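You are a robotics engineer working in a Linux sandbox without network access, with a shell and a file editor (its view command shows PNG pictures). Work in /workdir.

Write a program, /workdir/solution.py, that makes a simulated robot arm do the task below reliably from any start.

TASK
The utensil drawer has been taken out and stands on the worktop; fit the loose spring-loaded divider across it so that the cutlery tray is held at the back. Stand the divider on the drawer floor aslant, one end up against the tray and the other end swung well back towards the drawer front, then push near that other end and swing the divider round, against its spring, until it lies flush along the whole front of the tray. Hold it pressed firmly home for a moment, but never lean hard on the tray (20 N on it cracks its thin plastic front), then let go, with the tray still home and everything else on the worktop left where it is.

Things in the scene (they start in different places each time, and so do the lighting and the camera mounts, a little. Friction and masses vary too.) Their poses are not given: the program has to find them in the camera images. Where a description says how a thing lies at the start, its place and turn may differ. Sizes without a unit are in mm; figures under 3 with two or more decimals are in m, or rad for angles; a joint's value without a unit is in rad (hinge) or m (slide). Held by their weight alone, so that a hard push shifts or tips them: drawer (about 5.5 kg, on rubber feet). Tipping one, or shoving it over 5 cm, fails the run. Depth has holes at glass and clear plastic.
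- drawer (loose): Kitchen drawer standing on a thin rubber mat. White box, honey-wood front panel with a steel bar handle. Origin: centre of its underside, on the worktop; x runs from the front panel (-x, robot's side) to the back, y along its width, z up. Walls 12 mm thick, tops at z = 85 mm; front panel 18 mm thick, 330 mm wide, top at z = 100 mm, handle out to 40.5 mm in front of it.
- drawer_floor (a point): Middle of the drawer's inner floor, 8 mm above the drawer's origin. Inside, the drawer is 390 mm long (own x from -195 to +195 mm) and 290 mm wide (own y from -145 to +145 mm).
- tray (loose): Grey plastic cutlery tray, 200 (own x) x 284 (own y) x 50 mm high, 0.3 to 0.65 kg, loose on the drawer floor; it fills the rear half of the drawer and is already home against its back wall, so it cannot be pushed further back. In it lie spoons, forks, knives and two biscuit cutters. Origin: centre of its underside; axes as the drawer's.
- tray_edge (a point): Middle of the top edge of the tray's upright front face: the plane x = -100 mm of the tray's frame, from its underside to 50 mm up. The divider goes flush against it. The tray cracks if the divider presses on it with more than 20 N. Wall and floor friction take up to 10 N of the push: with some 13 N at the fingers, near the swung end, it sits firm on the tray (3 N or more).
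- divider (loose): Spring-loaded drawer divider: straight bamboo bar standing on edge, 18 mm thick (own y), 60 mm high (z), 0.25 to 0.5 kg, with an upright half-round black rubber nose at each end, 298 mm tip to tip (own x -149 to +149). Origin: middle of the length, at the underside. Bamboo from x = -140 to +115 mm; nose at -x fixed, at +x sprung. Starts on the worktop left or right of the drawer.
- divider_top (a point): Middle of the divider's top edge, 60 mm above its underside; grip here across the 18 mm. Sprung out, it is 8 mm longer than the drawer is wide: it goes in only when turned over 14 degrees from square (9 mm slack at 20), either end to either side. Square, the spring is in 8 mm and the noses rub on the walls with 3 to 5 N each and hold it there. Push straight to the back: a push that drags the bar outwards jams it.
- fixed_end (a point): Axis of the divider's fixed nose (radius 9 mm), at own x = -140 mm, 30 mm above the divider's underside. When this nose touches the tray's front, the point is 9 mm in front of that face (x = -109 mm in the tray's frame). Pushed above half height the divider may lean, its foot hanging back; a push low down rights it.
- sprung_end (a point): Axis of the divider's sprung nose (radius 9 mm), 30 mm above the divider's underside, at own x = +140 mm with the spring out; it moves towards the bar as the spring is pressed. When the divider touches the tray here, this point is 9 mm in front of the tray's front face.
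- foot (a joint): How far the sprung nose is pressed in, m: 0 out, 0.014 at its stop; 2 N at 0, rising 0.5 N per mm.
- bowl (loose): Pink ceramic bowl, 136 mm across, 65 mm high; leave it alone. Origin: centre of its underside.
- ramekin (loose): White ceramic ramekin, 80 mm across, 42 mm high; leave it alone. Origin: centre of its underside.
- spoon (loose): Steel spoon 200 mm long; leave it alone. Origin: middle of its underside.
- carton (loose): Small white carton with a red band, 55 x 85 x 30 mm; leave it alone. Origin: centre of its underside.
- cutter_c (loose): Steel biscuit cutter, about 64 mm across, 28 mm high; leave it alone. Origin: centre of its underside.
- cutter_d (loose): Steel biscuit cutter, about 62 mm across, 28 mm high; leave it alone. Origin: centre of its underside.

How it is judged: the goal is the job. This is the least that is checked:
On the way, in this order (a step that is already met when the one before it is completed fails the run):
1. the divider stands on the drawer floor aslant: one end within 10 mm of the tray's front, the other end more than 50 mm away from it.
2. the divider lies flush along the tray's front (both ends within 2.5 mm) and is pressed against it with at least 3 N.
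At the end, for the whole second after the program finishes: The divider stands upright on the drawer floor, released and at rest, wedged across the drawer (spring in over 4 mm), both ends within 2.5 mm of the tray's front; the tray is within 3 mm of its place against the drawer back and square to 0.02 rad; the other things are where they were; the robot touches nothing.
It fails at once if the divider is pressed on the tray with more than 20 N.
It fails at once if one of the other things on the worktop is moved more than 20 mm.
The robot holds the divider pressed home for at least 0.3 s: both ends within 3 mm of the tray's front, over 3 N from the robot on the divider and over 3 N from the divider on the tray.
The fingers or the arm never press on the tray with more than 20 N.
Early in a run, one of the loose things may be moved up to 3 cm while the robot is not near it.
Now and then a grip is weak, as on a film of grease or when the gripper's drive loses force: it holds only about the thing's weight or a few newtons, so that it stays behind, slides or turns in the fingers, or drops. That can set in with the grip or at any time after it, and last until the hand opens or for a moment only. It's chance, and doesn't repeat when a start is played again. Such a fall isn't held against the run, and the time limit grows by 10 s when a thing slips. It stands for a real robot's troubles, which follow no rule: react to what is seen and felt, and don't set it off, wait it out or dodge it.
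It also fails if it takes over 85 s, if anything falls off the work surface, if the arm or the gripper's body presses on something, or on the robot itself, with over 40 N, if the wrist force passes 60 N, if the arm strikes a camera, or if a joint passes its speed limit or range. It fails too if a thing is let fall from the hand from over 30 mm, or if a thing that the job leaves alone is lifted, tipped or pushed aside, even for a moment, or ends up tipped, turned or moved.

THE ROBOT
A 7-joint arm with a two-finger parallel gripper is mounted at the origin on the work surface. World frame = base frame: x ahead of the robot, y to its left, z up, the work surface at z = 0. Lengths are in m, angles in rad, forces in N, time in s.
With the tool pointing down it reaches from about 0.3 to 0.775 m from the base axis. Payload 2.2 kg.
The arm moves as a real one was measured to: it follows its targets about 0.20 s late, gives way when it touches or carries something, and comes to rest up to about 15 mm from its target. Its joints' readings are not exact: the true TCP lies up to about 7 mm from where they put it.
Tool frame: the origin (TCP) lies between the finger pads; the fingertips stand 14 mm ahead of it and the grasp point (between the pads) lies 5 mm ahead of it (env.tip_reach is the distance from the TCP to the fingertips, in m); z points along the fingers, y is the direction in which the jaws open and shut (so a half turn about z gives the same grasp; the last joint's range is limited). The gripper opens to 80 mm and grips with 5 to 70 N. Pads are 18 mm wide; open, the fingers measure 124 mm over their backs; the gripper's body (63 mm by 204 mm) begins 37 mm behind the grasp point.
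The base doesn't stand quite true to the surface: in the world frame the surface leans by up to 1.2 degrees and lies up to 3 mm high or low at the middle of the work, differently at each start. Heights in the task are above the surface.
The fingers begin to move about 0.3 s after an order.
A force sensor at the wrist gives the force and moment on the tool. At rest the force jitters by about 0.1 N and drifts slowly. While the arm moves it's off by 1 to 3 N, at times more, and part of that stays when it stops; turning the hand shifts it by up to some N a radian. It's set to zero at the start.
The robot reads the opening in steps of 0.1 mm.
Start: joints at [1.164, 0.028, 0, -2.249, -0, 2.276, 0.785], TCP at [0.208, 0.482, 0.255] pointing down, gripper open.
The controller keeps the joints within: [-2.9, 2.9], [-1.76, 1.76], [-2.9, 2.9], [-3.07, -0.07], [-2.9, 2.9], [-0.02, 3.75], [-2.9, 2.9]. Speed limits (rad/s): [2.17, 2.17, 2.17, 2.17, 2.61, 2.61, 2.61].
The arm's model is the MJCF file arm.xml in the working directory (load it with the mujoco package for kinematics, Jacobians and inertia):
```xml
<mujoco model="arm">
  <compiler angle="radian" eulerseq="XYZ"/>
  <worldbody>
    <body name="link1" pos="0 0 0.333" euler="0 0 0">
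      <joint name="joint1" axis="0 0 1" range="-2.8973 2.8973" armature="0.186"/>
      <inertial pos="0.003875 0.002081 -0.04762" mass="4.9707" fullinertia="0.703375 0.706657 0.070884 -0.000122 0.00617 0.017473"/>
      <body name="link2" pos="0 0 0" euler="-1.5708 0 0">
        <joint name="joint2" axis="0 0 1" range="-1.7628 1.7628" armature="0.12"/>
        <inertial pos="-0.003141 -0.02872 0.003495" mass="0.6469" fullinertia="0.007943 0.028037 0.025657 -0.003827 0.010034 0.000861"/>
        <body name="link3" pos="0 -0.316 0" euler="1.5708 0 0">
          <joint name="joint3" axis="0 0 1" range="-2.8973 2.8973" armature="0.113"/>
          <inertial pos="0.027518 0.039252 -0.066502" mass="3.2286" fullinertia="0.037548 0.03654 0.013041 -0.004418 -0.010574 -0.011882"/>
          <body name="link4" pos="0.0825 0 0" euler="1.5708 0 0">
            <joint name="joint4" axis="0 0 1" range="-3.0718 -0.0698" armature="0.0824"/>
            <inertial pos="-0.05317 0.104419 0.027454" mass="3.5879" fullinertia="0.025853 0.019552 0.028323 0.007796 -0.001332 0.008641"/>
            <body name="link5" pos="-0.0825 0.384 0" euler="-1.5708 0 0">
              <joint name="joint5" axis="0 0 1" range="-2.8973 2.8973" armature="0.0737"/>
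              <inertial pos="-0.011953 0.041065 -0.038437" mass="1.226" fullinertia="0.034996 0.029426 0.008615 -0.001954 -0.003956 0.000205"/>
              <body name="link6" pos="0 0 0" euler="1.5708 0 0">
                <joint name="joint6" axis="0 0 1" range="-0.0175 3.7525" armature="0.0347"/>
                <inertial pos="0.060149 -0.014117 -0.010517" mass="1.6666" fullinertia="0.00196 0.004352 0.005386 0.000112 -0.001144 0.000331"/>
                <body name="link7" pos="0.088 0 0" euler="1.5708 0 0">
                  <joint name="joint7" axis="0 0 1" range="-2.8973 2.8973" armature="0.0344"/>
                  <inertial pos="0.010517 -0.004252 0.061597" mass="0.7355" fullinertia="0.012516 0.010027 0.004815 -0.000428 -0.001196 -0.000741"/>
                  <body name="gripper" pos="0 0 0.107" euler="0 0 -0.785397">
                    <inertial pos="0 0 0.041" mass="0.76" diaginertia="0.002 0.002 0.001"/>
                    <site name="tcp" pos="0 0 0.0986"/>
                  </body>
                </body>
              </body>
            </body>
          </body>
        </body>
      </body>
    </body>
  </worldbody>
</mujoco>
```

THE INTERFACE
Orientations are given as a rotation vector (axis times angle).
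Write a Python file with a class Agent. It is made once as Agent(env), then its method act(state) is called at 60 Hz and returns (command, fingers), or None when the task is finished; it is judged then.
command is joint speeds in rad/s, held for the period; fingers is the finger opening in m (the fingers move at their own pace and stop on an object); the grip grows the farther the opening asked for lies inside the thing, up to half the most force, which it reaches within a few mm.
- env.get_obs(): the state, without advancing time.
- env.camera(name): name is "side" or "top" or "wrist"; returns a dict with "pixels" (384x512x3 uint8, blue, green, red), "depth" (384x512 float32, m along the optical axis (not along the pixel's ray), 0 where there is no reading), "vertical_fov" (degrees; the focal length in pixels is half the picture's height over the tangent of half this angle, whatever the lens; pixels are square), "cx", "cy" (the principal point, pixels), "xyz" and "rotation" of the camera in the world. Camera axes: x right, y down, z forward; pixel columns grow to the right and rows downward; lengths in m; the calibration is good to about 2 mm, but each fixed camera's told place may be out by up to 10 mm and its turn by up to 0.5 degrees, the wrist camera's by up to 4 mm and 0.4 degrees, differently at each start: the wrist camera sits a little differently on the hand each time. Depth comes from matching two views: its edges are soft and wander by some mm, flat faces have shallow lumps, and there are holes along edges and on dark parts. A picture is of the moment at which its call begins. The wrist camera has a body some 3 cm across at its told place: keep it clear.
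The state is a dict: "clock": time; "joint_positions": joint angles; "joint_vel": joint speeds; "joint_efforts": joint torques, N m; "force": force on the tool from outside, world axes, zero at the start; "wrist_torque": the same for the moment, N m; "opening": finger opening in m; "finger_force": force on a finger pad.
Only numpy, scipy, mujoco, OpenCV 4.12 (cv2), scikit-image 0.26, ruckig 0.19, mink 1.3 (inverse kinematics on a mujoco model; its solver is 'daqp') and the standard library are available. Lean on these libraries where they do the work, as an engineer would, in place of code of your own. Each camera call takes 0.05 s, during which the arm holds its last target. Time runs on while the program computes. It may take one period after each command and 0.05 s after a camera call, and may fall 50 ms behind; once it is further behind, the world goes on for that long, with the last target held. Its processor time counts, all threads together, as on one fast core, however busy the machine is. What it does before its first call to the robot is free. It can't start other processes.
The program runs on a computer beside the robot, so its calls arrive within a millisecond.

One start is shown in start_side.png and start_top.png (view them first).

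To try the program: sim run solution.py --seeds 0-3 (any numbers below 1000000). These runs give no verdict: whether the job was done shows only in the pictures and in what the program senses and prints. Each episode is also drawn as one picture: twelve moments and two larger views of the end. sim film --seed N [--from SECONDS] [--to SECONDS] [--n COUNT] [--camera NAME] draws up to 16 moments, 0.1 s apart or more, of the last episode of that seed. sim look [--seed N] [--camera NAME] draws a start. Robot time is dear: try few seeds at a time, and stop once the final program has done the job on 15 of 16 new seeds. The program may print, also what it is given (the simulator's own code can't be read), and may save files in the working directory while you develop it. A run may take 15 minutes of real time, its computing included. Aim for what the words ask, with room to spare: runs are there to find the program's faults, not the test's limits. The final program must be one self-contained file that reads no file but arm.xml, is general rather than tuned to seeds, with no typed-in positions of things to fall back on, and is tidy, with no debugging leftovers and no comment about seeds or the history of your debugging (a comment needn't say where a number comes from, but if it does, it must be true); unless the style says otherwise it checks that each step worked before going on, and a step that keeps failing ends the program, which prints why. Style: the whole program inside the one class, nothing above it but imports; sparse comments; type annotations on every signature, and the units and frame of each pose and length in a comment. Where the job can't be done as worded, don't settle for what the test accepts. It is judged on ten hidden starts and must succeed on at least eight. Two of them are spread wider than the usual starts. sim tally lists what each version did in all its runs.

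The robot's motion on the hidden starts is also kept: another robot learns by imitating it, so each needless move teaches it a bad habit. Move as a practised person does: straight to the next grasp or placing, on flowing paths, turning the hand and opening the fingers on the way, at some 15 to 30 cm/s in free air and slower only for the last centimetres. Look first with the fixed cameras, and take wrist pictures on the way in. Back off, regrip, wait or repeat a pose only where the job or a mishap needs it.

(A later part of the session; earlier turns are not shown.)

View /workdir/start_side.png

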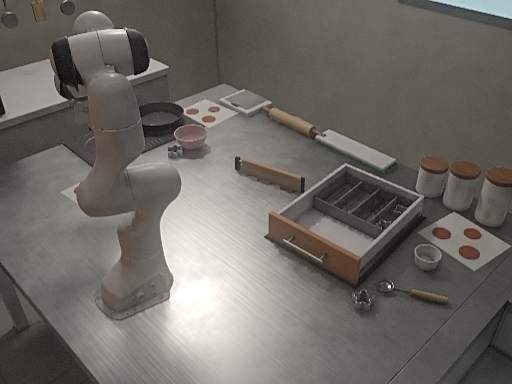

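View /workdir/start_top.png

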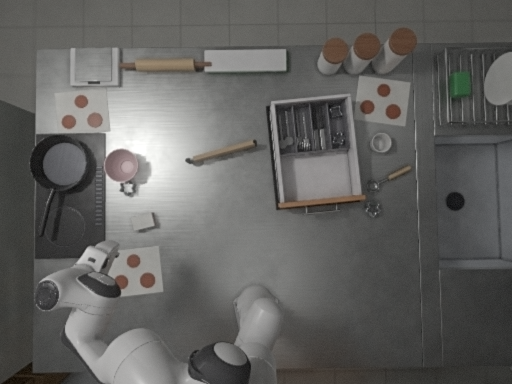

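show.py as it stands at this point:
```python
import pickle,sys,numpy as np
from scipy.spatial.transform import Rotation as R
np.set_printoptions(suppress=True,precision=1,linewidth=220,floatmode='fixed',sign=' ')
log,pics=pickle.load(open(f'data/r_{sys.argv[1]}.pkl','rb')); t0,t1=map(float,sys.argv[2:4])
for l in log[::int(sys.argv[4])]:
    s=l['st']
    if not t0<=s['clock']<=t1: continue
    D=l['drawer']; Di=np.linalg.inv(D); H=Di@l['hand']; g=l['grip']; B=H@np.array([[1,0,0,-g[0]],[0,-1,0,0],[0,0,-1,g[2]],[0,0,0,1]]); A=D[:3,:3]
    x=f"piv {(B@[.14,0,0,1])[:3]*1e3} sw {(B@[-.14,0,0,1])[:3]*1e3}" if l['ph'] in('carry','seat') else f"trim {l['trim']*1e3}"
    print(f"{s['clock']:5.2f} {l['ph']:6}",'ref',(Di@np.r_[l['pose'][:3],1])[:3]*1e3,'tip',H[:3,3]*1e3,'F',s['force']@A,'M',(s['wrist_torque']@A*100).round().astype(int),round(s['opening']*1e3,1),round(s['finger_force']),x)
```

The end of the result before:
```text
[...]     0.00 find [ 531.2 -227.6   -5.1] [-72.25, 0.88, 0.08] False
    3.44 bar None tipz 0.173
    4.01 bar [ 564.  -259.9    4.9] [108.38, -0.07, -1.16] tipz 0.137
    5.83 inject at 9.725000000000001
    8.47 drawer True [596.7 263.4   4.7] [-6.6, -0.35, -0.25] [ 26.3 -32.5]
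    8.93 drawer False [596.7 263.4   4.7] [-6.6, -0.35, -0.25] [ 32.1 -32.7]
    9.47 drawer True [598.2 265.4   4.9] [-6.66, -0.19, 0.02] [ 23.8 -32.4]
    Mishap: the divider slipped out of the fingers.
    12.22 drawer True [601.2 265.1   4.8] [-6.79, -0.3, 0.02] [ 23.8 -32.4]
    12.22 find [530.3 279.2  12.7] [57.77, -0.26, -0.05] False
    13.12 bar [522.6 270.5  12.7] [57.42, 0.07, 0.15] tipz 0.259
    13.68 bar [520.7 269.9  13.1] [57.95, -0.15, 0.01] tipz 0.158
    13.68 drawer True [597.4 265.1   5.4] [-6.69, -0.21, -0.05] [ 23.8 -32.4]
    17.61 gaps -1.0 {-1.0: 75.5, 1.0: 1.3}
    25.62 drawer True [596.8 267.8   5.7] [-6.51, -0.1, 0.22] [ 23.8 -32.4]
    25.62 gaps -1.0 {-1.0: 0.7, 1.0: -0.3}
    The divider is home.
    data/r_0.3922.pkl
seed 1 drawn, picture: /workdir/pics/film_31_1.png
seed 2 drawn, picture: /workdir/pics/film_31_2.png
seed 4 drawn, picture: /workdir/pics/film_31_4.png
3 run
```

```bash
cd /workdir; python show.py 0.3961 14.5 25 15 | cut -c1-130; echo; python show.py 0.3865 14.5 21.5 10| cut -c1-130; echo; python show.py 0.3922 14.2 17.5 10;  sim film --seed 2 --from 14 --to 22 --n 16 --camera side;  sim film --seed 1 --from 19 --to 25 --n 16 --camera wrist
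```

```text
14.50 retrieve ref [   9.3  221.1  146.4] tip [  10.1  232.2  148.4] F [-0.1  2.0 -5.1] M [-1 -2 -1] 59.9 35 trim [ 1.7  1.0  9.9 
14.75 retrieve ref [   7.6  208.4  145.3] tip [   7.5  218.2  146.1] F [ 0.6 -0.0 -4.6] M [-4  1 -1] 59.9 35 trim [ 3.3  0.1  9.3 
15.00 retrieve ref [   5.9  195.7  144.1] tip [   7.9  205.6  145.4] F [ 0.7 -0.7 -2.7] M [-3 -2  0] 59.9 35 trim [ 3.5  0.8  9.1 
15.25 retrieve ref [   4.2  182.9  142.9] tip [   5.4  193.5  143.8] F [-0.3  0.3 -4.3] M [-2  0  1] 59.9 35 trim [ 3.3 -0.0  9.0 
15.50 retrieve ref [   2.5  170.2  141.8] tip [   3.9  179.8  143.1] F [ 0.3  0.0 -4.0] M [-5 -3  0] 59.9 35 trim [  3.5   0.2   8
15.75 retrieve ref [   0.9  158.1  140.7] tip [   2.1  168.3  141.4] F [-0.2  1.2 -5.4] M [-2 -3  1] 59.9 35 trim [  3.5  -0.1   8
16.00 retrieve ref [   0.1  151.6  140.1] tip [   0.4  155.9  140.8] F [-0.1 -1.3 -3.5] M [-7 -3 -2] 59.9 35 trim [  3.8  -0.3   8
16.25 retrieve ref [   0.0  151.0  130.2] tip [ -0.4 151.8 139.6] F [-0.7  0.3 -3.6] M [-4 -2 -1] 59.9 35 trim [  4.4   0.4   8.0 
16.50 retrieve ref [   0.0  151.0  104.2] tip [   0.5  151.0  122.6] F [-0.8 -0.2 -3.9] M [-4 -3  1] 59.9 35 trim [  4.1  -0.1   8
16.75 retrieve ref [   0.0  151.0   97.0] tip [   0.6  150.0  101.9] F [-0.9  0.2 -4.1] M [-6 -4  1] 59.9 35 trim [  3.6   0.8   9
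17.00 retrieve ref [ -0.0 150.9  90.8] tip [   0.7  150.7   97.7] F [-0.5  0.1 -3.0] M [-5 -5  0] 59.9 35 trim [  2.5   1.2   7.8 
17.25 retrieve ref [ -0.0 150.9  84.5] tip [ -0.2 150.8  87.7] F [-0.5  0.2 -4.5] M [-2 -4  0] 59.9 35 trim [  2.1   1.4   7.7   4
17.50 retrieve ref [ -0.0 150.9  84.5] tip [   0.5  150.6   87.3] F [-0.6  0.1 -2.8] M [-2  5 -1] 59.9 35 trim [  2.1   1.4   7.7 
17.75 retrieve ref [ -0.0 150.9  87.7] tip [   0.6  150.6   87.4] F [-0.2 -0.1  0.1] M [-2 -1  0] 73.9 0 trim [  1.7   1.5   5.8  
18.00 retrieve ref [ -0.0 150.9 129.4] tip [   1.8  150.3   96.9] F [-0.4  0.1 -1.1] M [-4 -4  0] 80.0 0 trim [ 0.1  1.9  3.4  7.5
18.25 retrieve ref [ -0.0 152.4 158.8] tip [ -0.3 152.1 140.5] F [-0.1  0.1  2.0] M [-1 -1  0] 80.0 0 trim [-0.0  1.3  2.3  7.4 -4
18.50 retrieve ref [ -0.0 162.7 153.7] tip [ -0.5 155.9 155.0] F [-1.0 -0.5  1.1] M [ 3 -1  0] 69.2 0 trim [ 0.3  0.2  0.8  4.3 -3
18.75 retrieve ref [ -0.0 179.6 144.8] tip [   1.0  168.2  150.5] F [-0.6  0.0  1.3] M [40 -4  0] 60.1 0 trim [ 0.4 -3.6  4.1  3.1
19.00 retrieve ref [ -0.0 196.9 135.7] tip [ -1.5 180.8 144.6] F [-1.1 -0.1  0.3] M [66 -3 -2] 60.0 0 trim [-0.7 -3.1  2.3  3.6 -1
19.25 retrieve ref [ -0.0 212.9 127.3] tip [ -2.0 202.3 128.5] F [ 0.6  0.5  0.4] M [119  -5  -3] 60.0 0 trim [-0.4 -5.0  3.7  7.9
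19.50 retrieve ref [ -0.0 220.5 123.3] tip [ -1.1 209.4 126.1] F [-0.3  0.8  0.2] M [131  -5  -2] 60.0 0 trim [-0.1 -1.9  5.9  8.1
19.75 retrieve ref [   0.0  219.2  122.3] tip [ -0.6 222.0 125.5] F [-0.7  0.6  0.2] M [140  -2  -2] 60.0 0 trim [ 0.2  0.0  3.2 -
20.00 retrieve ref [   0.0  202.1  115.9] tip [ -1.5 213.7 120.7] F [-0.8  0.9  0.2] M [139  -2  -3] 60.0 0 trim [ 1.8 -0.6  2.6 -
20.25 retrieve ref [   0.0  174.2  105.5] tip [   0.5  195.4  114.0] F [ 0.1  1.4  0.4] M [140  -3  -2] 60.0 0 trim [ 2.2  2.2  2.
20.50 retrieve ref [   0.0  158.4   99.5] tip [   0.5  171.0  104.3] F [-0.0  0.7 -0.3] M [140  -3  -2] 60.0 0 trim [ 1.4  0.4  1.
20.75 retrieve ref [   0.0  157.0   99.0] tip [ -0.4 157.8  99.1] F [-0.5  0.2  0.2] M [139  -5  -1] 60.0 0 trim [ 1.8  1.3  2.4 -
21.00 retrieve ref [   0.0  157.0   99.0] tip [ -0.2 157.7  99.2] F [-0.6  1.6 -0.9] M [175  -5  -2] 53.9 0 trim [ 2.1  1.0  2.3 -
21.25 retrieve ref [   0.0  157.0   99.0] tip [ -0.2 157.7  99.2] F [-0.1  0.3 -1.0] M [160  -4   2] 29.4 0 trim [ 2.5  0.1  2.1 -
21.50 retrieve ref [   0.0  157.0   99.1] tip [ -0.7 156.8  98.7] F [-0.7 -0.2 -2.1] M [191  -2  -2] 17.7 34 trim [ 3.0 -0.2  2.1 
21.75 retrieve ref [   0.0  157.0  117.3] tip [ -0.3 157.1  99.5] F [-0.6  0.0 -4.3] M [233  -2  -4] 17.7 34 trim [  3.7   0.1   3
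22.00 retrieve ref [   0.0  161.1  146.2] tip [   2.7  158.4  122.4] F [-0.5  0.6 -4.5] M [229  -5   2] 17.7 34 trim [  2.1  -1.6 
22.25 retrieve ref [   0.0  185.3  144.5] tip [ -0.6 164.0 148.0] F [ 0.6 -0.3 -2.6] M [196  -3  -6] 17.7 34 trim [  0.5  -0.7   6
22.50 retrieve ref [   0.0  222.6  137.2] tip [ -0.6 194.0 140.9] F [-1.6  0.1 -3.3] M [195  -5  -2] 17.7 34 trim [  1.1  -0.7   6
22.75 retrieve ref [   0.0  260.5  129.8] tip [ -0.8 229.1 134.7] F [ 0.3 -0.7 -3.5] M [141  -7  -1] 17.7 34 trim [  0.0   0.5   6
23.00 retrieve ref [   0.0  295.1  117.8] tip [ -2.6 269.8 126.2] F [ 0.2  0.9 -2.4] M [82 -5 -2] 17.7 34 trim [ 0.4  1.9  6.3 -8.
23.25 retrieve ref [   0.0  310.2   82.4] tip [ -1.1 299.7 109.5] F [-0.7  0.2 -2.6] M [26 -8 -1] 17.7 33 trim [ 1.6  1.9  6.6 -3.
23.50 retrieve ref [   0.0  311.0   56.6] tip [ -1.0 310.8  72.9] F [-0.6 -0.7 -5.6] M [ 0 -5  0] 17.7 33 trim [  2.6   2.2   8.3 
23.75 retrieve ref [ -0.0 310.9  49.6] tip [ -0.2 311.3  57.5] F [-0.5 -0.1 -3.8] M [-5 -6  1] 17.7 33 trim [  3.8   1.4   9.3   0
24.00 retrieve ref [ -0.0 310.9  44.6] tip [ -0.2 310.6  51.0] F [-1.6  0.7  3.0] M [  5  36   0] 17.7 35 trim [  4.0   1.6   6.8 
24.25 retrieve ref [ -0.0 310.9  44.6] tip [   0.6  310.8   51.2] F [-1.5  0.0  0.7] M [-1 27  2] 17.7 34 trim [  4.0   1.6   6.8 
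24.50 retrieve ref [ -0.0 310.9  51.3] tip [ -0.0 310.8  50.2] F [ 0.6 -2.1  0.2] M [-51 -16   8] 36.8 1 trim [  3.6   1.6   1.1  
24.75 pick   ref [ -1.2 310.9  92.2] tip [   1.8  311.5   58.1] F [ 0.7  0.7 -2.9] M [ 0 -4  1] 44.0 0 trim [ 2.9  1.5 -0.8  1.7 -
25.00 pick   ref [-27.2 310.9 110.0] tip [ -2.7 310.8  98.9] F [ 1.5 -0.7  0.7] M [ -2 -12   1] 46.2 0 trim [ 0.6  0.6  2.1  2.3 -

14.50 retrieve ref [ -16.2 -119.8  144.5] tip [ -27.4 -100.6  145.9] F [-0.3 -0.3 -4.1] M [41 -2  0] 59.7 35 trim [  1.6   2.1  11
14.67 retrieve ref [  -6.7 -138.0  141.9] tip [ -17.2 -116.4  146.9] F [ 0.7  1.3 -2.7] M [ 25 -11   1] 59.7 35 trim [  1.0   3.3 
14.83 retrieve ref [  -1.3 -148.5  140.4] tip [ -11.0 -133.2  143.4] F [-1.1 -0.4 -4.3] M [ 6 -1 -3] 59.7 35 trim [  1.9   2.7   9
15.00 retrieve ref [  -0.0 -151.0  137.9] tip [  -4.7 -145.8  139.7] F [-0.7 -1.2 -4.4] M [-6 -9 -3] 59.7 35 trim [  3.8   2.0   9
15.17 retrieve ref [  -0.0 -151.0  125.2] tip [  -1.2 -150.5  137.5] F [-0.4 -0.2 -3.8] M [ -6 -10  -1] 59.7 35 trim [  4.9   2.2 
15.33 retrieve ref [  -0.0 -151.0  107.1] tip [  -0.7 -150.3  127.5] F [-0.7  0.5 -2.8] M [-1 -6 -1] 59.7 35 trim [  5.4   2.0  10
15.50 retrieve ref [   0.0 -151.0   97.7] tip [  -0.5 -150.9  110.0] F [-0.8  0.2 -4.7] M [-2 -6  0] 59.7 35 trim [  5.9   1.6  10
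15.67 retrieve ref [  -0.0 -151.0   95.8] tip [  -0.1 -151.5   99.6] F [ 0.2  0.2 -5.0] M [-2 -6  0] 59.7 35 trim [  6.2   1.9  10
15.83 retrieve ref [  -0.1 -151.1   91.6] tip [   0.1 -151.5   98.0] F [-0.2 -0.1 -3.7] M [-3 -6 -1] 59.7 35 trim [  6.3   2.3  10
16.00 retrieve ref [  -0.2 -151.2   87.4] tip [  -0.3 -151.5   93.4] F [-0.3 -0.6 -4.1] M [-2 -5  0] 59.7 35 trim [  6.3   2.7   8
16.17 retrieve ref [  -0.2 -151.2   85.8] tip [   0.5 -151.2   90.4] F [-0.8 -0.4 -1.4] M [-8  5  0] 59.7 35 trim [  6.5   2.8   8
16.33 retrieve ref [  -0.2 -151.2   85.8] tip [   0.8 -151.2   90.4] F [-0.8 -0.2 -1.8] M [-7  9 -1] 59.7 35 trim [  6.5   2.8   8
16.50 retrieve ref [  -0.2 -151.2   86.2] tip [   1.4 -151.0   90.8] F [ 0.3 -0.3 -0.1] M [ 0  0  0] 67.4 0 trim [  6.0   2.9   7.
16.67 retrieve ref [  -0.2 -151.2  100.3] tip [   1.7 -151.0   91.0] F [-0.2 -0.2 -0.4] M [-1  2 -1] 79.2 0 trim [  4.5   3.0   2.
16.83 retrieve ref [  -0.2 -151.2  133.3] tip [   2.1 -150.7   98.2] F [ 0.0 -0.3 -1.1] M [-2 -1 -1] 80.0 0 trim [  2.7   2.9   1.
17.00 retrieve ref [  -0.2 -151.7  156.6] tip [   0.9 -150.0  126.5] F [ 1.0 -0.9 -0.7] M [ 0  0  0] 80.0 0 trim [  1.3   2.3   3.
17.17 retrieve ref [  -0.2 -155.5  157.7] tip [   0.7 -151.2  153.8] F [-1.5 -0.1  1.7] M [ 0  1 -1] 80.0 0 trim [ 0.8  1.6  2.1  
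17.33 retrieve ref [  -0.2 -164.0  153.2] tip [  -0.5 -157.5  156.2] F [ 0.0  1.1  0.4] M [-13  -2   0] 67.5 0 trim [ 0.3  2.5  0.
17.50 retrieve ref [  -0.1 -175.2  147.3] tip [  -1.5 -164.5  151.6] F [-0.2 -0.3 -0.7] M [-33   1   1] 60.3 0 trim [ 1.5  4.3  1.
17.67 retrieve ref [  -0.1 -186.7  141.2] tip [   0.6 -172.4  147.5] F [-0.9  0.2  0.2] M [-54  -4   0] 60.0 0 trim [ 0.8  4.1  2.
17.83 retrieve ref [  -0.1 -198.1  135.1] tip [  -0.9 -185.9  139.8] F [ 0.2  0.5  0.3] M [-88  -3   1] 60.0 0 trim [-0.7  3.7  2.
18.00 retrieve ref [  -0.0 -209.2  129.3] tip [  -2.9 -197.1  132.1] F [-0.7 -1.0  0.1] M [-114   -1    4] 60.0 0 trim [-0.1  4.7 
18.17 retrieve ref [  -0.0 -217.3  125.0] tip [  -1.6 -204.6  128.3] F [ 0.7 -0.9 -0.4] M [-130   -1    3] 60.0 0 trim [ 0.9  4.0 
18.33 retrieve ref [  -0.0 -220.6  123.2] tip [  -0.0 -212.4  126.4] F [ 0.5 -0.5 -0.8] M [-141   -3    1] 60.0 0 trim [ 0.8  1.8 
18.50 retrieve ref [   0.0 -220.5  122.8] tip [  -0.0 -218.8  125.3] F [ 0.1  0.5 -1.0] M [-146   -1    3] 60.0 0 trim [ 0.5  0.5 
18.67 retrieve ref [   0.0 -214.7  120.6] tip [  -0.6 -220.8  123.7] F [ 0.2 -0.8 -0.0] M [-145    0    3] 60.0 0 trim [ 0.8  0.6 
18.83 retrieve ref [  -0.0 -200.3  115.2] tip [  -0.5 -214.0  121.1] F [ 0.6 -0.1 -0.4] M [-145    0    1] 60.0 0 trim [ 1.3  0.5 
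19.00 retrieve ref [   0.0 -181.3  108.1] tip [  -0.3 -201.2  115.8] F [ 0.1 -0.0 -1.2] M [-147    1    2] 60.0 0 trim [ 1.5 -0.7 
19.17 retrieve ref [   0.0 -165.5  102.2] tip [   0.3 -185.0  109.8] F [-0.4  0.1  0.4] M [-146    0    2] 60.0 0 trim [ 1.5 -0.9 
19.33 retrieve ref [   0.0 -158.0   99.4] tip [  -0.2 -169.6  103.9] F [-0.3  0.0 -0.4] M [-146    0    3] 60.0 0 trim [ 1.6 -0.4 
19.50 retrieve ref [   0.0 -157.0   99.0] tip [  -0.4 -160.7  100.0] F [ 0.2  0.1 -0.8] M [-148    0    3] 60.0 0 trim [ 2.0  0.2 
19.67 retrieve ref [   0.0 -157.0   99.0] tip [  -0.4 -157.7   99.6] F [-0.0 -0.2  0.0] M [-145   -2    2] 60.0 0 trim [ 2.3  0.5 
19.83 retrieve ref [   0.0 -157.0   99.0] tip [  -0.4 -157.4   99.6] F [-0.3 -0.6 -0.5] M [-152   -1   -1] 52.3 0 trim [ 2.7  0.7 
20.00 retrieve ref [   0.0 -157.0   99.0] tip [  -0.4 -157.4   99.6] F [-0.2 -0.1 -0.5] M [-149    0    3] 36.0 0 trim [ 3.1  0.9 
20.17 retrieve ref [   0.0 -157.0   99.0] tip [  -0.4 -157.4   99.6] F [-0.1 -0.5 -0.1] M [-144   -1    0] 19.3 0 trim [ 3.5  1.2 
20.33 retrieve ref [   0.0 -157.0   99.0] tip [  -0.4 -157.5   99.1] F [-0.0 -0.3 -0.3] M [-148   -1    2] 3.0 0 trim [ 3.9  1.6  
20.50 disengage ref [   0.0 -157.0   99.0] tip [  -0.5 -157.4   99.2] F [-0.2 -0.2 -0.3] M [-145    0    2] 0.4 0 trim [ 4.3  1.9 
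20.67 disengage ref [   0.0 -157.0   99.6] tip [  -0.4 -157.4   99.2] F [-0.2 -0.3 -0.4] M [-147    0    3] 0.4 0 trim [  4.7   2.
20.83 disengage ref [   0.0 -157.0  102.2] tip [  -0.4 -157.4   99.2] F [-0.2 -0.3 -0.5] M [-146    0    3] 0.4 0 trim [  5.1   2.
21.00 disengage ref [   0.0 -157.0  106.1] tip [   0.1 -156.9  100.2] F [-0.1 -0.1 -0.3] M [-147   -1    3] 0.4 0 trim [  5.3   2.
21.17 retrieve ref [   0.0 -157.0  109.3] tip [   1.8 -156.4  104.0] F [-0.2 -0.0  0.0] M [-146   -1    1] 0.4 0 trim [  4.4   2.2
21.33 retrieve ref [   1.1 -155.3  116.1] tip [   2.0 -156.7  108.3] F [-0.3  0.0 -0.1] M [-149   -1    3] 0.4 0 trim [  2.6   2.1
21.50 retrieve ref [   4.8 -149.7  136.5] tip [   2.9 -154.3  117.3] F [ 0.4 -0.4 -1.8] M [-153    0    3] 5.1 0 trim [ 1.3  1.7  

14.22 pick   ref [-82.4 -16.6  69.5] tip [-99.7 -50.6 100.0] F [-0.4 -0.5  0.9] M [-3  0 -1] 64.3 0 trim [ 1.9  1.2  1.6  5.6 -7.6  0.3]
14.39 pick   ref [-76.9  -4.6  47.2] tip [-85.5 -23.3  70.8] F [ 1.0  0.6 -0.5] M [ 8 -6 -1] 47.8 0 trim [ 3.2  1.0  3.7  7.3 -9.9 -0.5]
14.56 pick   ref [-76.7  -4.2  37.4] tip [-76.8  -9.0  52.3] F [ 0.9 -0.0 -0.0] M [ 3 -6 -1] 44.1 0 trim [ 2.9  1.9  5.8  6.0 -9.7 -0.1]
14.72 pick   ref [-76.7  -4.2  36.0] tip [-76.2  -4.4  45.5] F [ 0.0  0.4 -0.2] M [ 1 -2  0] 44.0 0 trim [ 1.8  2.3  2.8  2.9 -7.4 -0.0]
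14.89 pick   ref [-76.7  -4.2  36.0] tip [-78.2  -3.9  37.8] F [ 0.5  0.2 -1.1] M [ 0 -2  0] 43.6 0 trim [ 2.2  1.7 -0.3  0.4 -6.9 -3.0]
15.06 pick   ref [-76.7  -4.2  36.0] tip [-78.6  -5.8  33.3] F [-0.3 -0.3 -0.6] M [-5  2  0] 29.9 0 trim [  3.9   2.2   1.2   0.5 -10.3  -5.7]
15.22 pick   ref [-76.7  -4.2  36.0] tip [-75.8  -4.2  35.4] F [-0.1  0.0 -2.6] M [-3  4  1] 17.9 35 trim [  4.1   2.7   2.5   0.3 -11.9  -7.5]
15.39 seat   ref [-76.4  -4.2  36.0] tip [-75.9  -4.2  35.1] F [ 0.2 -0.1 -3.0] M [-2  0  0] 17.9 35 piv [-16.3 122.0   8.0] sw [-136.0 -131.1    7.6]
15.56 seat   ref [-73.7  -3.7  36.3] tip [-75.9  -4.2  35.1] F [-0.1 -0.1 -3.1] M [-3  2  0] 17.9 35 piv [-16.3 122.1   8.0] sw [-136.0 -131.1    7.6]
15.72 seat   ref [-67.4  -2.6  36.8] tip [-74.0  -3.2  35.0] F [-0.2 -0.6 -2.6] M [ 0  2 -1] 17.9 35 piv [-15.4 123.5   7.7] sw [-132.9 -130.7    7.7]
15.89 seat   ref [-59.6  -1.2  37.5] tip [-68.5  -1.7  35.7] F [ 0.0 -0.4 -3.0] M [ 1  1  1] 17.9 35 piv [-15.3 127.3   7.9] sw [-122.0 -131.6    8.7]
16.06 seat   ref [-53.3  -0.1  38.1] tip [-61.2  -1.9  36.5] F [-1.7 -0.9 -3.1] M [-8 16 12] 17.9 35 piv [-14.8 129.6   8.8] sw [-108.1 -134.4    9.4]
16.23 seat   ref [-50.6   0.3  38.3] tip [-55.5  -1.5  37.3] F [-1.6 -0.2 -3.1] M [-11  22  16] 17.9 35 piv [-14.6 131.9   9.7] sw [ -96.6 -135.8   10.2]
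16.39 seat   ref [-50.3   0.4  38.0] tip [-52.3   0.9  38.3] F [-1.6 -0.1 -2.9] M [-7 31 21] 17.9 35 piv [-14.3 135.2  11.0] sw [ -90.5 -134.2   11.0]
16.56 seat   ref [-50.3   0.4  35.2] tip [-51.8   0.8  38.2] F [-1.2 -0.4 -2.5] M [-2 20 15] 17.9 35 piv [-14.5 135.3  10.7] sw [ -89.3 -134.5   10.9]
16.73 seat   ref [-50.3   0.4  30.4] tip [-52.0   0.7  35.8] F [-0.7 -0.1 -3.0] M [  2  14  12] 17.9 35 piv [-14.8 135.2   8.2] sw [ -89.6 -134.6    8.8]
16.89 seat   ref [-50.3   0.4  29.5] tip [-51.7   0.8  34.6] F [-2.9 -1.6  1.6] M [-26  54  27] 17.9 35 piv [-14.4 135.2   7.0] sw [ -89.3 -134.6    7.5]
17.06 seat   ref [-50.3   0.4  29.5] tip [-51.7   0.8  34.6] F [-2.9 -1.6  1.5] M [-25  55  26] 17.9 35 piv [-14.4 135.2   7.0] sw [ -89.3 -134.6    7.5]
17.23 seat   ref [-50.3   0.4  30.8] tip [-51.0   0.9  35.1] F [ 0.1 -0.1  0.2] M [-1 -1  0] 28.7 0 piv [-13.6 135.3   7.6] sw [ -88.6 -134.5    7.8]
17.39 seat   ref [-50.3   0.4  47.6] tip [-50.3   0.2  34.9] F [-0.0 -0.0 -0.0] M [-1  1  0] 42.6 0 piv [-12.8 134.6   7.5] sw [ -88.1 -135.0    7.7]
picture: /workdir/pics/part_1_2.png
picture: /workdir/pics/part_2_1.png
```

View /workdir/pics/part_1_2.png

View /workdir/pics/part_2_1.png

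```bash
cd /workdir; python show.py 0.3922 20.2 24.4 8 | cut -c1-170; python show.py 0.3961 44.3 45.8 6 | cut -c1-130
```

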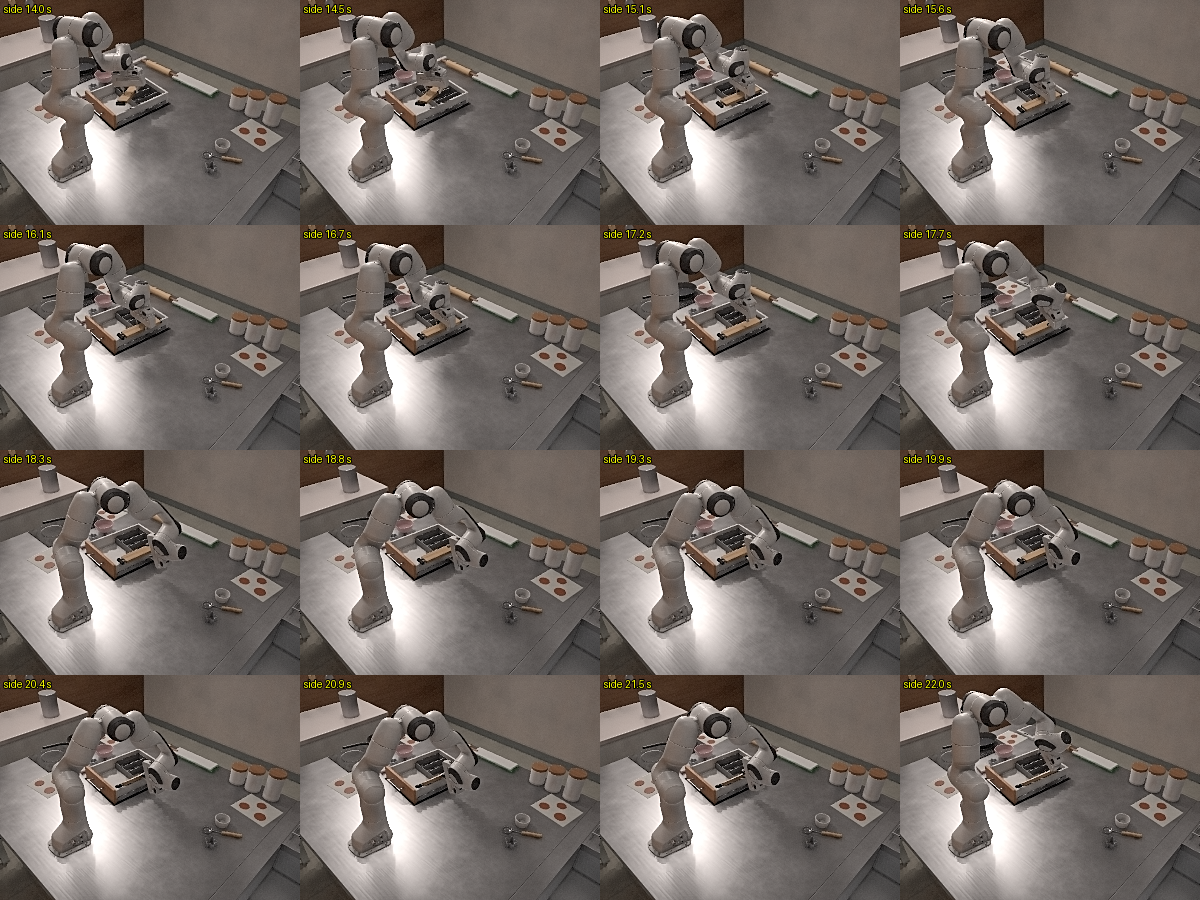

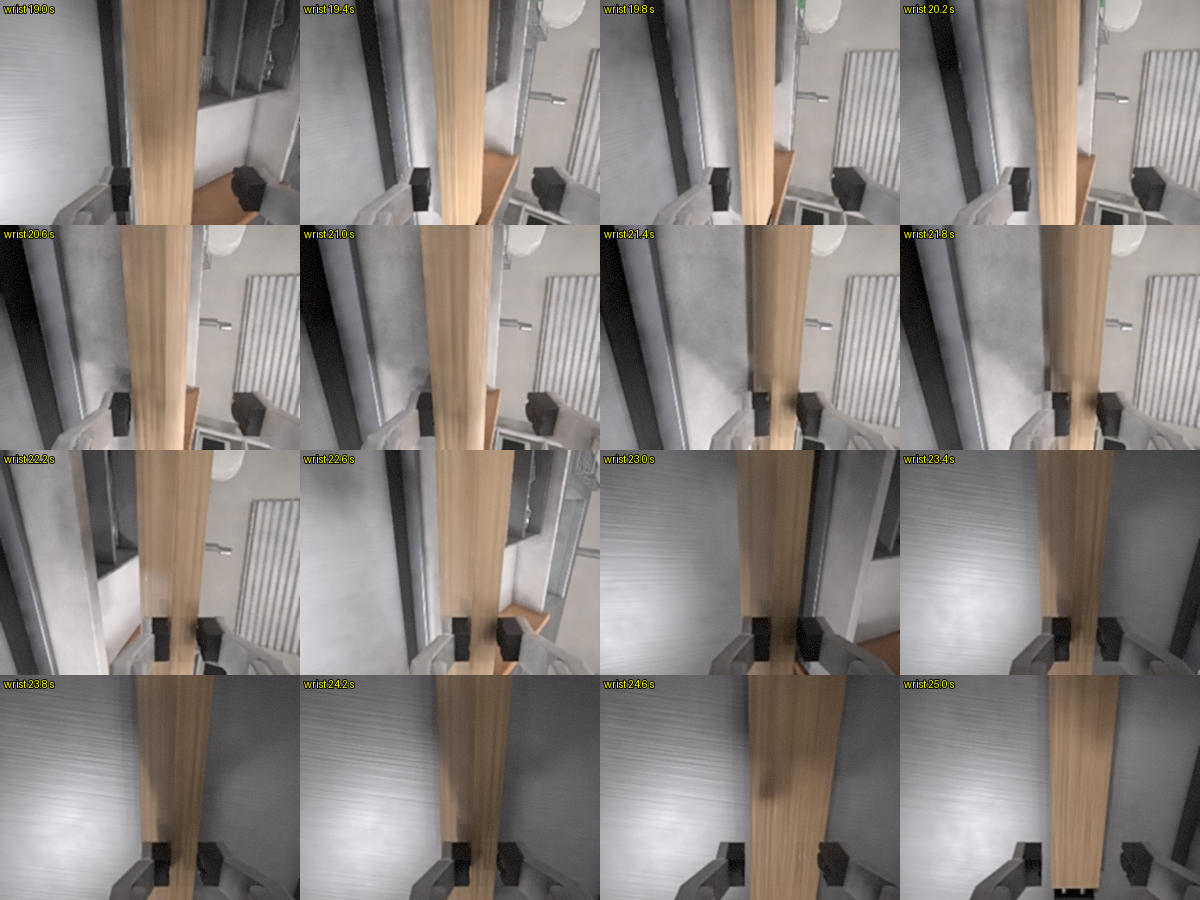

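```text
20.24 swing_home ref [-86.7 -88.0  29.0] tip [-96.5 -88.1  28.3] F [-0.4  0.5  0.1] M [43 35 -5] 0.4 0 trim [ 0.9  1.7  1.2  1.8 -1.1  4.3]
20.38 swing_home ref [-80.3 -87.9  29.1] tip [-93.3 -88.8  28.2] F [-3.3 -0.6  0.9] M [ 25  90 -30] 0.4 2 trim [ 0.9  1.7  1.2  1.0 -0.4  5.8]
20.51 swing_home ref [-74.4 -87.9  29.1] tip [-91.1 -89.3  28.3] F [-3.9 -0.7  0.4] M [ 23 101 -36] 0.4 2 trim [ 0.9  1.7  1.2  1.9 -0.2  7.1]
20.64 swing_home ref [-68.8 -87.9  29.1] tip [-87.3 -90.4  28.2] F [-4.5 -0.9  0.7] M [ 18 108 -39] 0.4 2 trim [ 0.9  1.7  1.2  3.2  0.0  7.7]
20.77 swing_home ref [-63.7 -88.1  29.1] tip [-82.7 -91.5  28.2] F [-4.7 -1.3  0.3] M [ 15 115 -44] 0.4 2 trim [ 0.9  1.7  1.2  4.0  0.5  8.4]
20.91 swing_home ref [-58.6 -88.3  29.0] tip [-78.1 -92.5  28.2] F [-5.2 -2.0  0.5] M [  6 122 -49] 0.4 2 trim [ 0.9  1.7  1.2  4.8  0.4  9.3]
21.04 swing_home ref [-53.9 -88.6  29.0] tip [-73.7 -93.4  28.2] F [-6.1 -1.8  0.5] M [ -1 128 -52] 0.4 2 trim [  0.9   1.7   1.2   6.0   0.1  10.3]
21.18 swing_home ref [-49.3 -88.8  29.0] tip [-69.4 -94.2  28.1] F [-5.8 -1.6  0.6] M [ -5 130 -54] 0.4 2 trim [ 0.9  1.7  1.2  7.2 -0.2 11.1]
21.31 swing_home ref [-44.6 -89.0  29.0] tip [-65.1 -95.0  28.1] F [-5.2 -1.9  0.6] M [ -7 132 -55] 0.4 3 trim [ 0.9  1.7  1.2  8.2 -0.5 11.7]
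21.44 swing_home ref [-39.8 -89.0  29.0] tip [-60.5 -95.7  28.1] F [-5.4 -2.4  0.7] M [-11 131 -56] 0.4 3 trim [ 0.9  1.7  1.2  9.0 -0.9 12.4]
21.57 swing_home ref [-35.3 -89.0  29.0] tip [-55.8 -96.3  28.0] F [-6.3 -2.9  0.7] M [-16 132 -58] 0.4 3 trim [ 0.9  1.7  1.2 10.1 -1.3 13.0]
21.71 swing_home ref [-31.3 -89.0  29.1] tip [-51.1 -96.8  28.0] F [-5.4 -2.9  0.7] M [-18 129 -56] 0.4 3 trim [ 0.9  1.7  1.2 11.1 -1.6 13.6]
21.84 swing_home ref [-28.2 -89.0  29.0] tip [-46.7 -97.3  28.0] F [-5.6 -2.6  0.3] M [-19 126 -56] 0.4 2 trim [ 0.9  1.7  1.2 11.9 -1.8 14.0]
21.98 swing_home ref [-26.1 -89.0  29.0] tip [-42.9 -97.6  28.0] F [-5.0 -3.1  0.9] M [-21 121 -54] 0.4 2 trim [ 0.9  1.7  1.2 12.5 -1.7 14.2]
22.11 swing_home ref [-24.1 -89.0  29.0] tip [-40.0 -97.8  27.9] F [-4.8 -2.9 -0.1] M [-21 119 -54] 0.4 2 trim [ 0.9  1.7  1.2 13.1 -1.5 14.4]
22.24 swing_home ref [-22.1 -89.0  28.8] tip [-37.6 -97.9  27.9] F [-5.9 -2.6  0.6] M [-23 150 -65] 0.4 3 trim [ 0.9  1.7  1.2 13.4 -1.3 14.6]
22.38 swing_home ref [-20.1 -89.0  29.0] tip [-37.4 -97.9  27.9] F [-7.1 -3.4  1.4] M [-36 162 -75] 0.4 4 trim [ 0.9  1.7  1.2 14.1 -2.4 15.4]
22.51 swing_home ref [-18.1 -89.0  29.3] tip [-37.4 -98.0  27.9] F [-8.2 -3.2  1.6] M [-37 179 -80] 0.4 4 trim [ 0.9  1.7  1.2 15.3 -4.6 16.3]
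22.64 swing_home ref [-15.6 -89.0  29.5] tip [-37.3 -98.0  27.9] F [-9.3 -3.2  1.8] M [-42 197 -88] 0.4 5 trim [ 0.9  1.7  1.2 15.8 -5.4 16.7]
22.77 swing_home ref [-13.8 -89.0  30.0] tip [-37.2 -98.0  27.9] F [-10.8  -3.2   2.5] M [ -48  225 -101] 0.4 5 trim [ 0.9  1.7  1.2 15.8 -5.4 16.7]
22.91 swing_home ref [-12.6 -89.0  30.4] tip [-37.2 -98.0  28.0] F [-10.9  -3.6   2.0] M [ -45  231 -102] 0.4 5 trim [ 0.9  1.7  1.2 15.8 -5.4 16.7]
23.04 swing_home ref [-11.5 -89.0  30.7] tip [-37.1 -98.0  28.0] F [-11.9  -3.4   2.2] M [ -47  246 -109] 0.4 6 trim [ 0.9  1.7  1.2 15.8 -5.4 16.7]
23.18 swing_home ref [-11.0 -89.0  31.1] tip [-37.1 -98.0  28.1] F [-12.0  -3.6   1.8] M [ -46  251 -111] 0.4 6 trim [ 0.9  1.7  1.2 15.8 -5.4 16.7]
23.31 swing_home ref [-10.4 -89.0  31.5] tip [-37.1 -98.0  28.1] F [-12.4  -3.4   1.8] M [ -44  258 -114] 0.4 6 trim [ 0.9  1.7  1.2 15.8 -5.4 16.7]
23.44 swing_home ref [-10.1 -89.0  31.9] tip [-37.1 -98.0  28.1] F [-12.6  -3.7   1.6] M [ -44  261 -115] 0.4 6 trim [ 0.9  1.7  1.2 15.8 -5.4 16.7]
23.57 swing_home ref [ -9.9 -89.0  32.2] tip [-37.1 -98.0  28.1] F [-12.6  -3.8   1.5] M [ -42  263 -116] 0.4 6 trim [ 0.9  1.7  1.2 15.8 -5.4 16.7]
23.71 swing_home ref [ -9.9 -89.0  32.3] tip [-37.1 -98.0  28.1] F [-12.9  -3.8   1.5] M [ -41  266 -116] 0.4 6 trim [ 0.9  1.7  1.2 15.8 -5.4 16.7]
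23.84 swing_home ref [-17.8 -90.8  31.5] tip [-37.1 -98.0  28.1] F [-12.6  -3.6   1.3] M [ -43  260 -114] 0.4 6 trim [ 0.9  1.7  1.2 15.8 -5.4 16.7]
23.98 swing_home ref [-36.6 -94.9  29.6] tip [-37.5 -98.1  28.0] F [-5.4 -2.9  0.9] M [-23 126 -57] 0.4 3 trim [ 0.9  1.7  1.2 15.8 -5.4 16.7]
24.11 swing_home ref [-49.6 -97.7  28.3] tip [-39.0 -96.3  28.4] F [ 1.0  0.9  0.0] M [ 49  21   1] 0.4 0 trim [ 0.9  1.7  1.2 15.8 -5.4 16.7]
24.24 swing_home ref [-51.1 -98.0  29.0] tip [-44.1 -96.3  28.1] F [-1.0  0.5 -0.6] M [46 39 -3] 0.4 0 trim [ 3.2  1.9  1.8  8.4 -7.5  9.9]
24.38 swing_home ref [-51.1 -98.0  36.8] tip [-45.1 -96.1  28.1] F [ 0.3  0.5 -0.2] M [ 50  27   0] 0.4 0 trim [ 1.7  1.7  2.3  0.8 -5.7  4.7]
44.30 retrieve ref [ -0.0 310.7  77.3] tip [ -0.7 302.0 105.3] F [-0.8  0.8 -2.6] M [ 21 -11  -1] 19.3 33 trim [ 1.7  2.2  6.6 -2.
44.40 retrieve ref [ -0.0 311.0  64.6] tip [ -0.5 307.7  90.3] F [-0.3  0.9 -3.6] M [ 10 -15   0] 19.3 33 trim [  1.9   2.4   7.0 
44.50 retrieve ref [   0.0  311.0   57.3] tip [ -0.9 310.9  75.1] F [-0.1  1.1 -4.5] M [ 3 -7  1] 19.3 33 trim [  2.3   2.2   8.0 
44.60 retrieve ref [   0.0  311.0   53.8] tip [ -1.1 311.8  64.1] F [-0.5  0.5 -4.7] M [ 1 -5  0] 19.3 33 trim [  3.0   1.8   9.1 
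44.70 retrieve ref [   0.0  311.0   51.3] tip [ -0.6 311.5  59.0] F [-1.0  0.0 -4.9] M [-3 -6  0] 19.3 33 trim [  3.6   1.4   9.6 
44.80 retrieve ref [   0.0  310.9   48.8] tip [ -0.1 310.8  56.9] F [-0.1 -0.3 -3.4] M [-6 -7  1] 19.3 33 trim [  3.7   1.4   8.9 
44.90 retrieve ref [   0.0  310.9   46.3] tip [ -0.2 310.6  54.3] F [-0.2 -0.3 -3.4] M [-6 -8 -1] 19.3 33 trim [  3.8   1.6   7.6 
45.00 retrieve ref [   0.0  310.9   43.8] tip [ -1.0 310.9  50.0] F [-0.2 -0.3 -4.3] M [-5 -5  0] 19.3 33 trim [  4.1   1.8   6.5 
45.10 retrieve ref [   0.0  310.9   41.7] tip [ -1.4 311.2  45.4] F [-12.0  -1.4  30.3] M [-46 233  -4] 19.3 35 trim [  4.6   1.8 
45.20 retrieve ref [   0.0  310.9   41.7] tip [   0.5  311.2   45.4] F [-1.0  0.3 -0.1] M [-3 10  0] 19.3 33 trim [  4.6   1.8   6
45.30 retrieve ref [   0.0  310.9   41.7] tip [   0.9  311.2   45.5] F [-0.9  0.1 -1.1] M [-3  8  0] 19.3 33 trim [  4.6   1.8   6
45.40 retrieve ref [   0.0  310.9   41.7] tip [   0.9  311.2   45.5] F [-1.1 -0.1 -1.1] M [-2  7  1] 19.3 33 trim [  4.6   1.8   6
45.50 retrieve ref [   0.0  310.9   41.8] tip [   1.0  311.2   45.5] F [-0.5 -0.2  0.3] M [-3 -2  0] 25.5 0 trim [  4.4   1.7   5.
45.60 retrieve ref [   0.0  310.9   45.7] tip [   1.0  311.2   45.5] F [-0.5  0.7 -0.6] M [14 -1 -1] 35.1 0 trim [  3.9   1.5   3.
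45.70 retrieve ref [   0.0  310.9   57.6] tip [   1.1  311.2   45.6] F [-0.9  0.3 -0.7] M [ 9  3  1] 42.6 0 trim [  3.4   1.3   2.
45.80 pick   ref [ -0.0 310.9  75.8] tip [   1.7  311.4   48.8] F [-0.5  0.4 -1.8] M [ 7 -3  0] 43.8 0 trim [ 2.7  1.0  1.4  1.8 -
```

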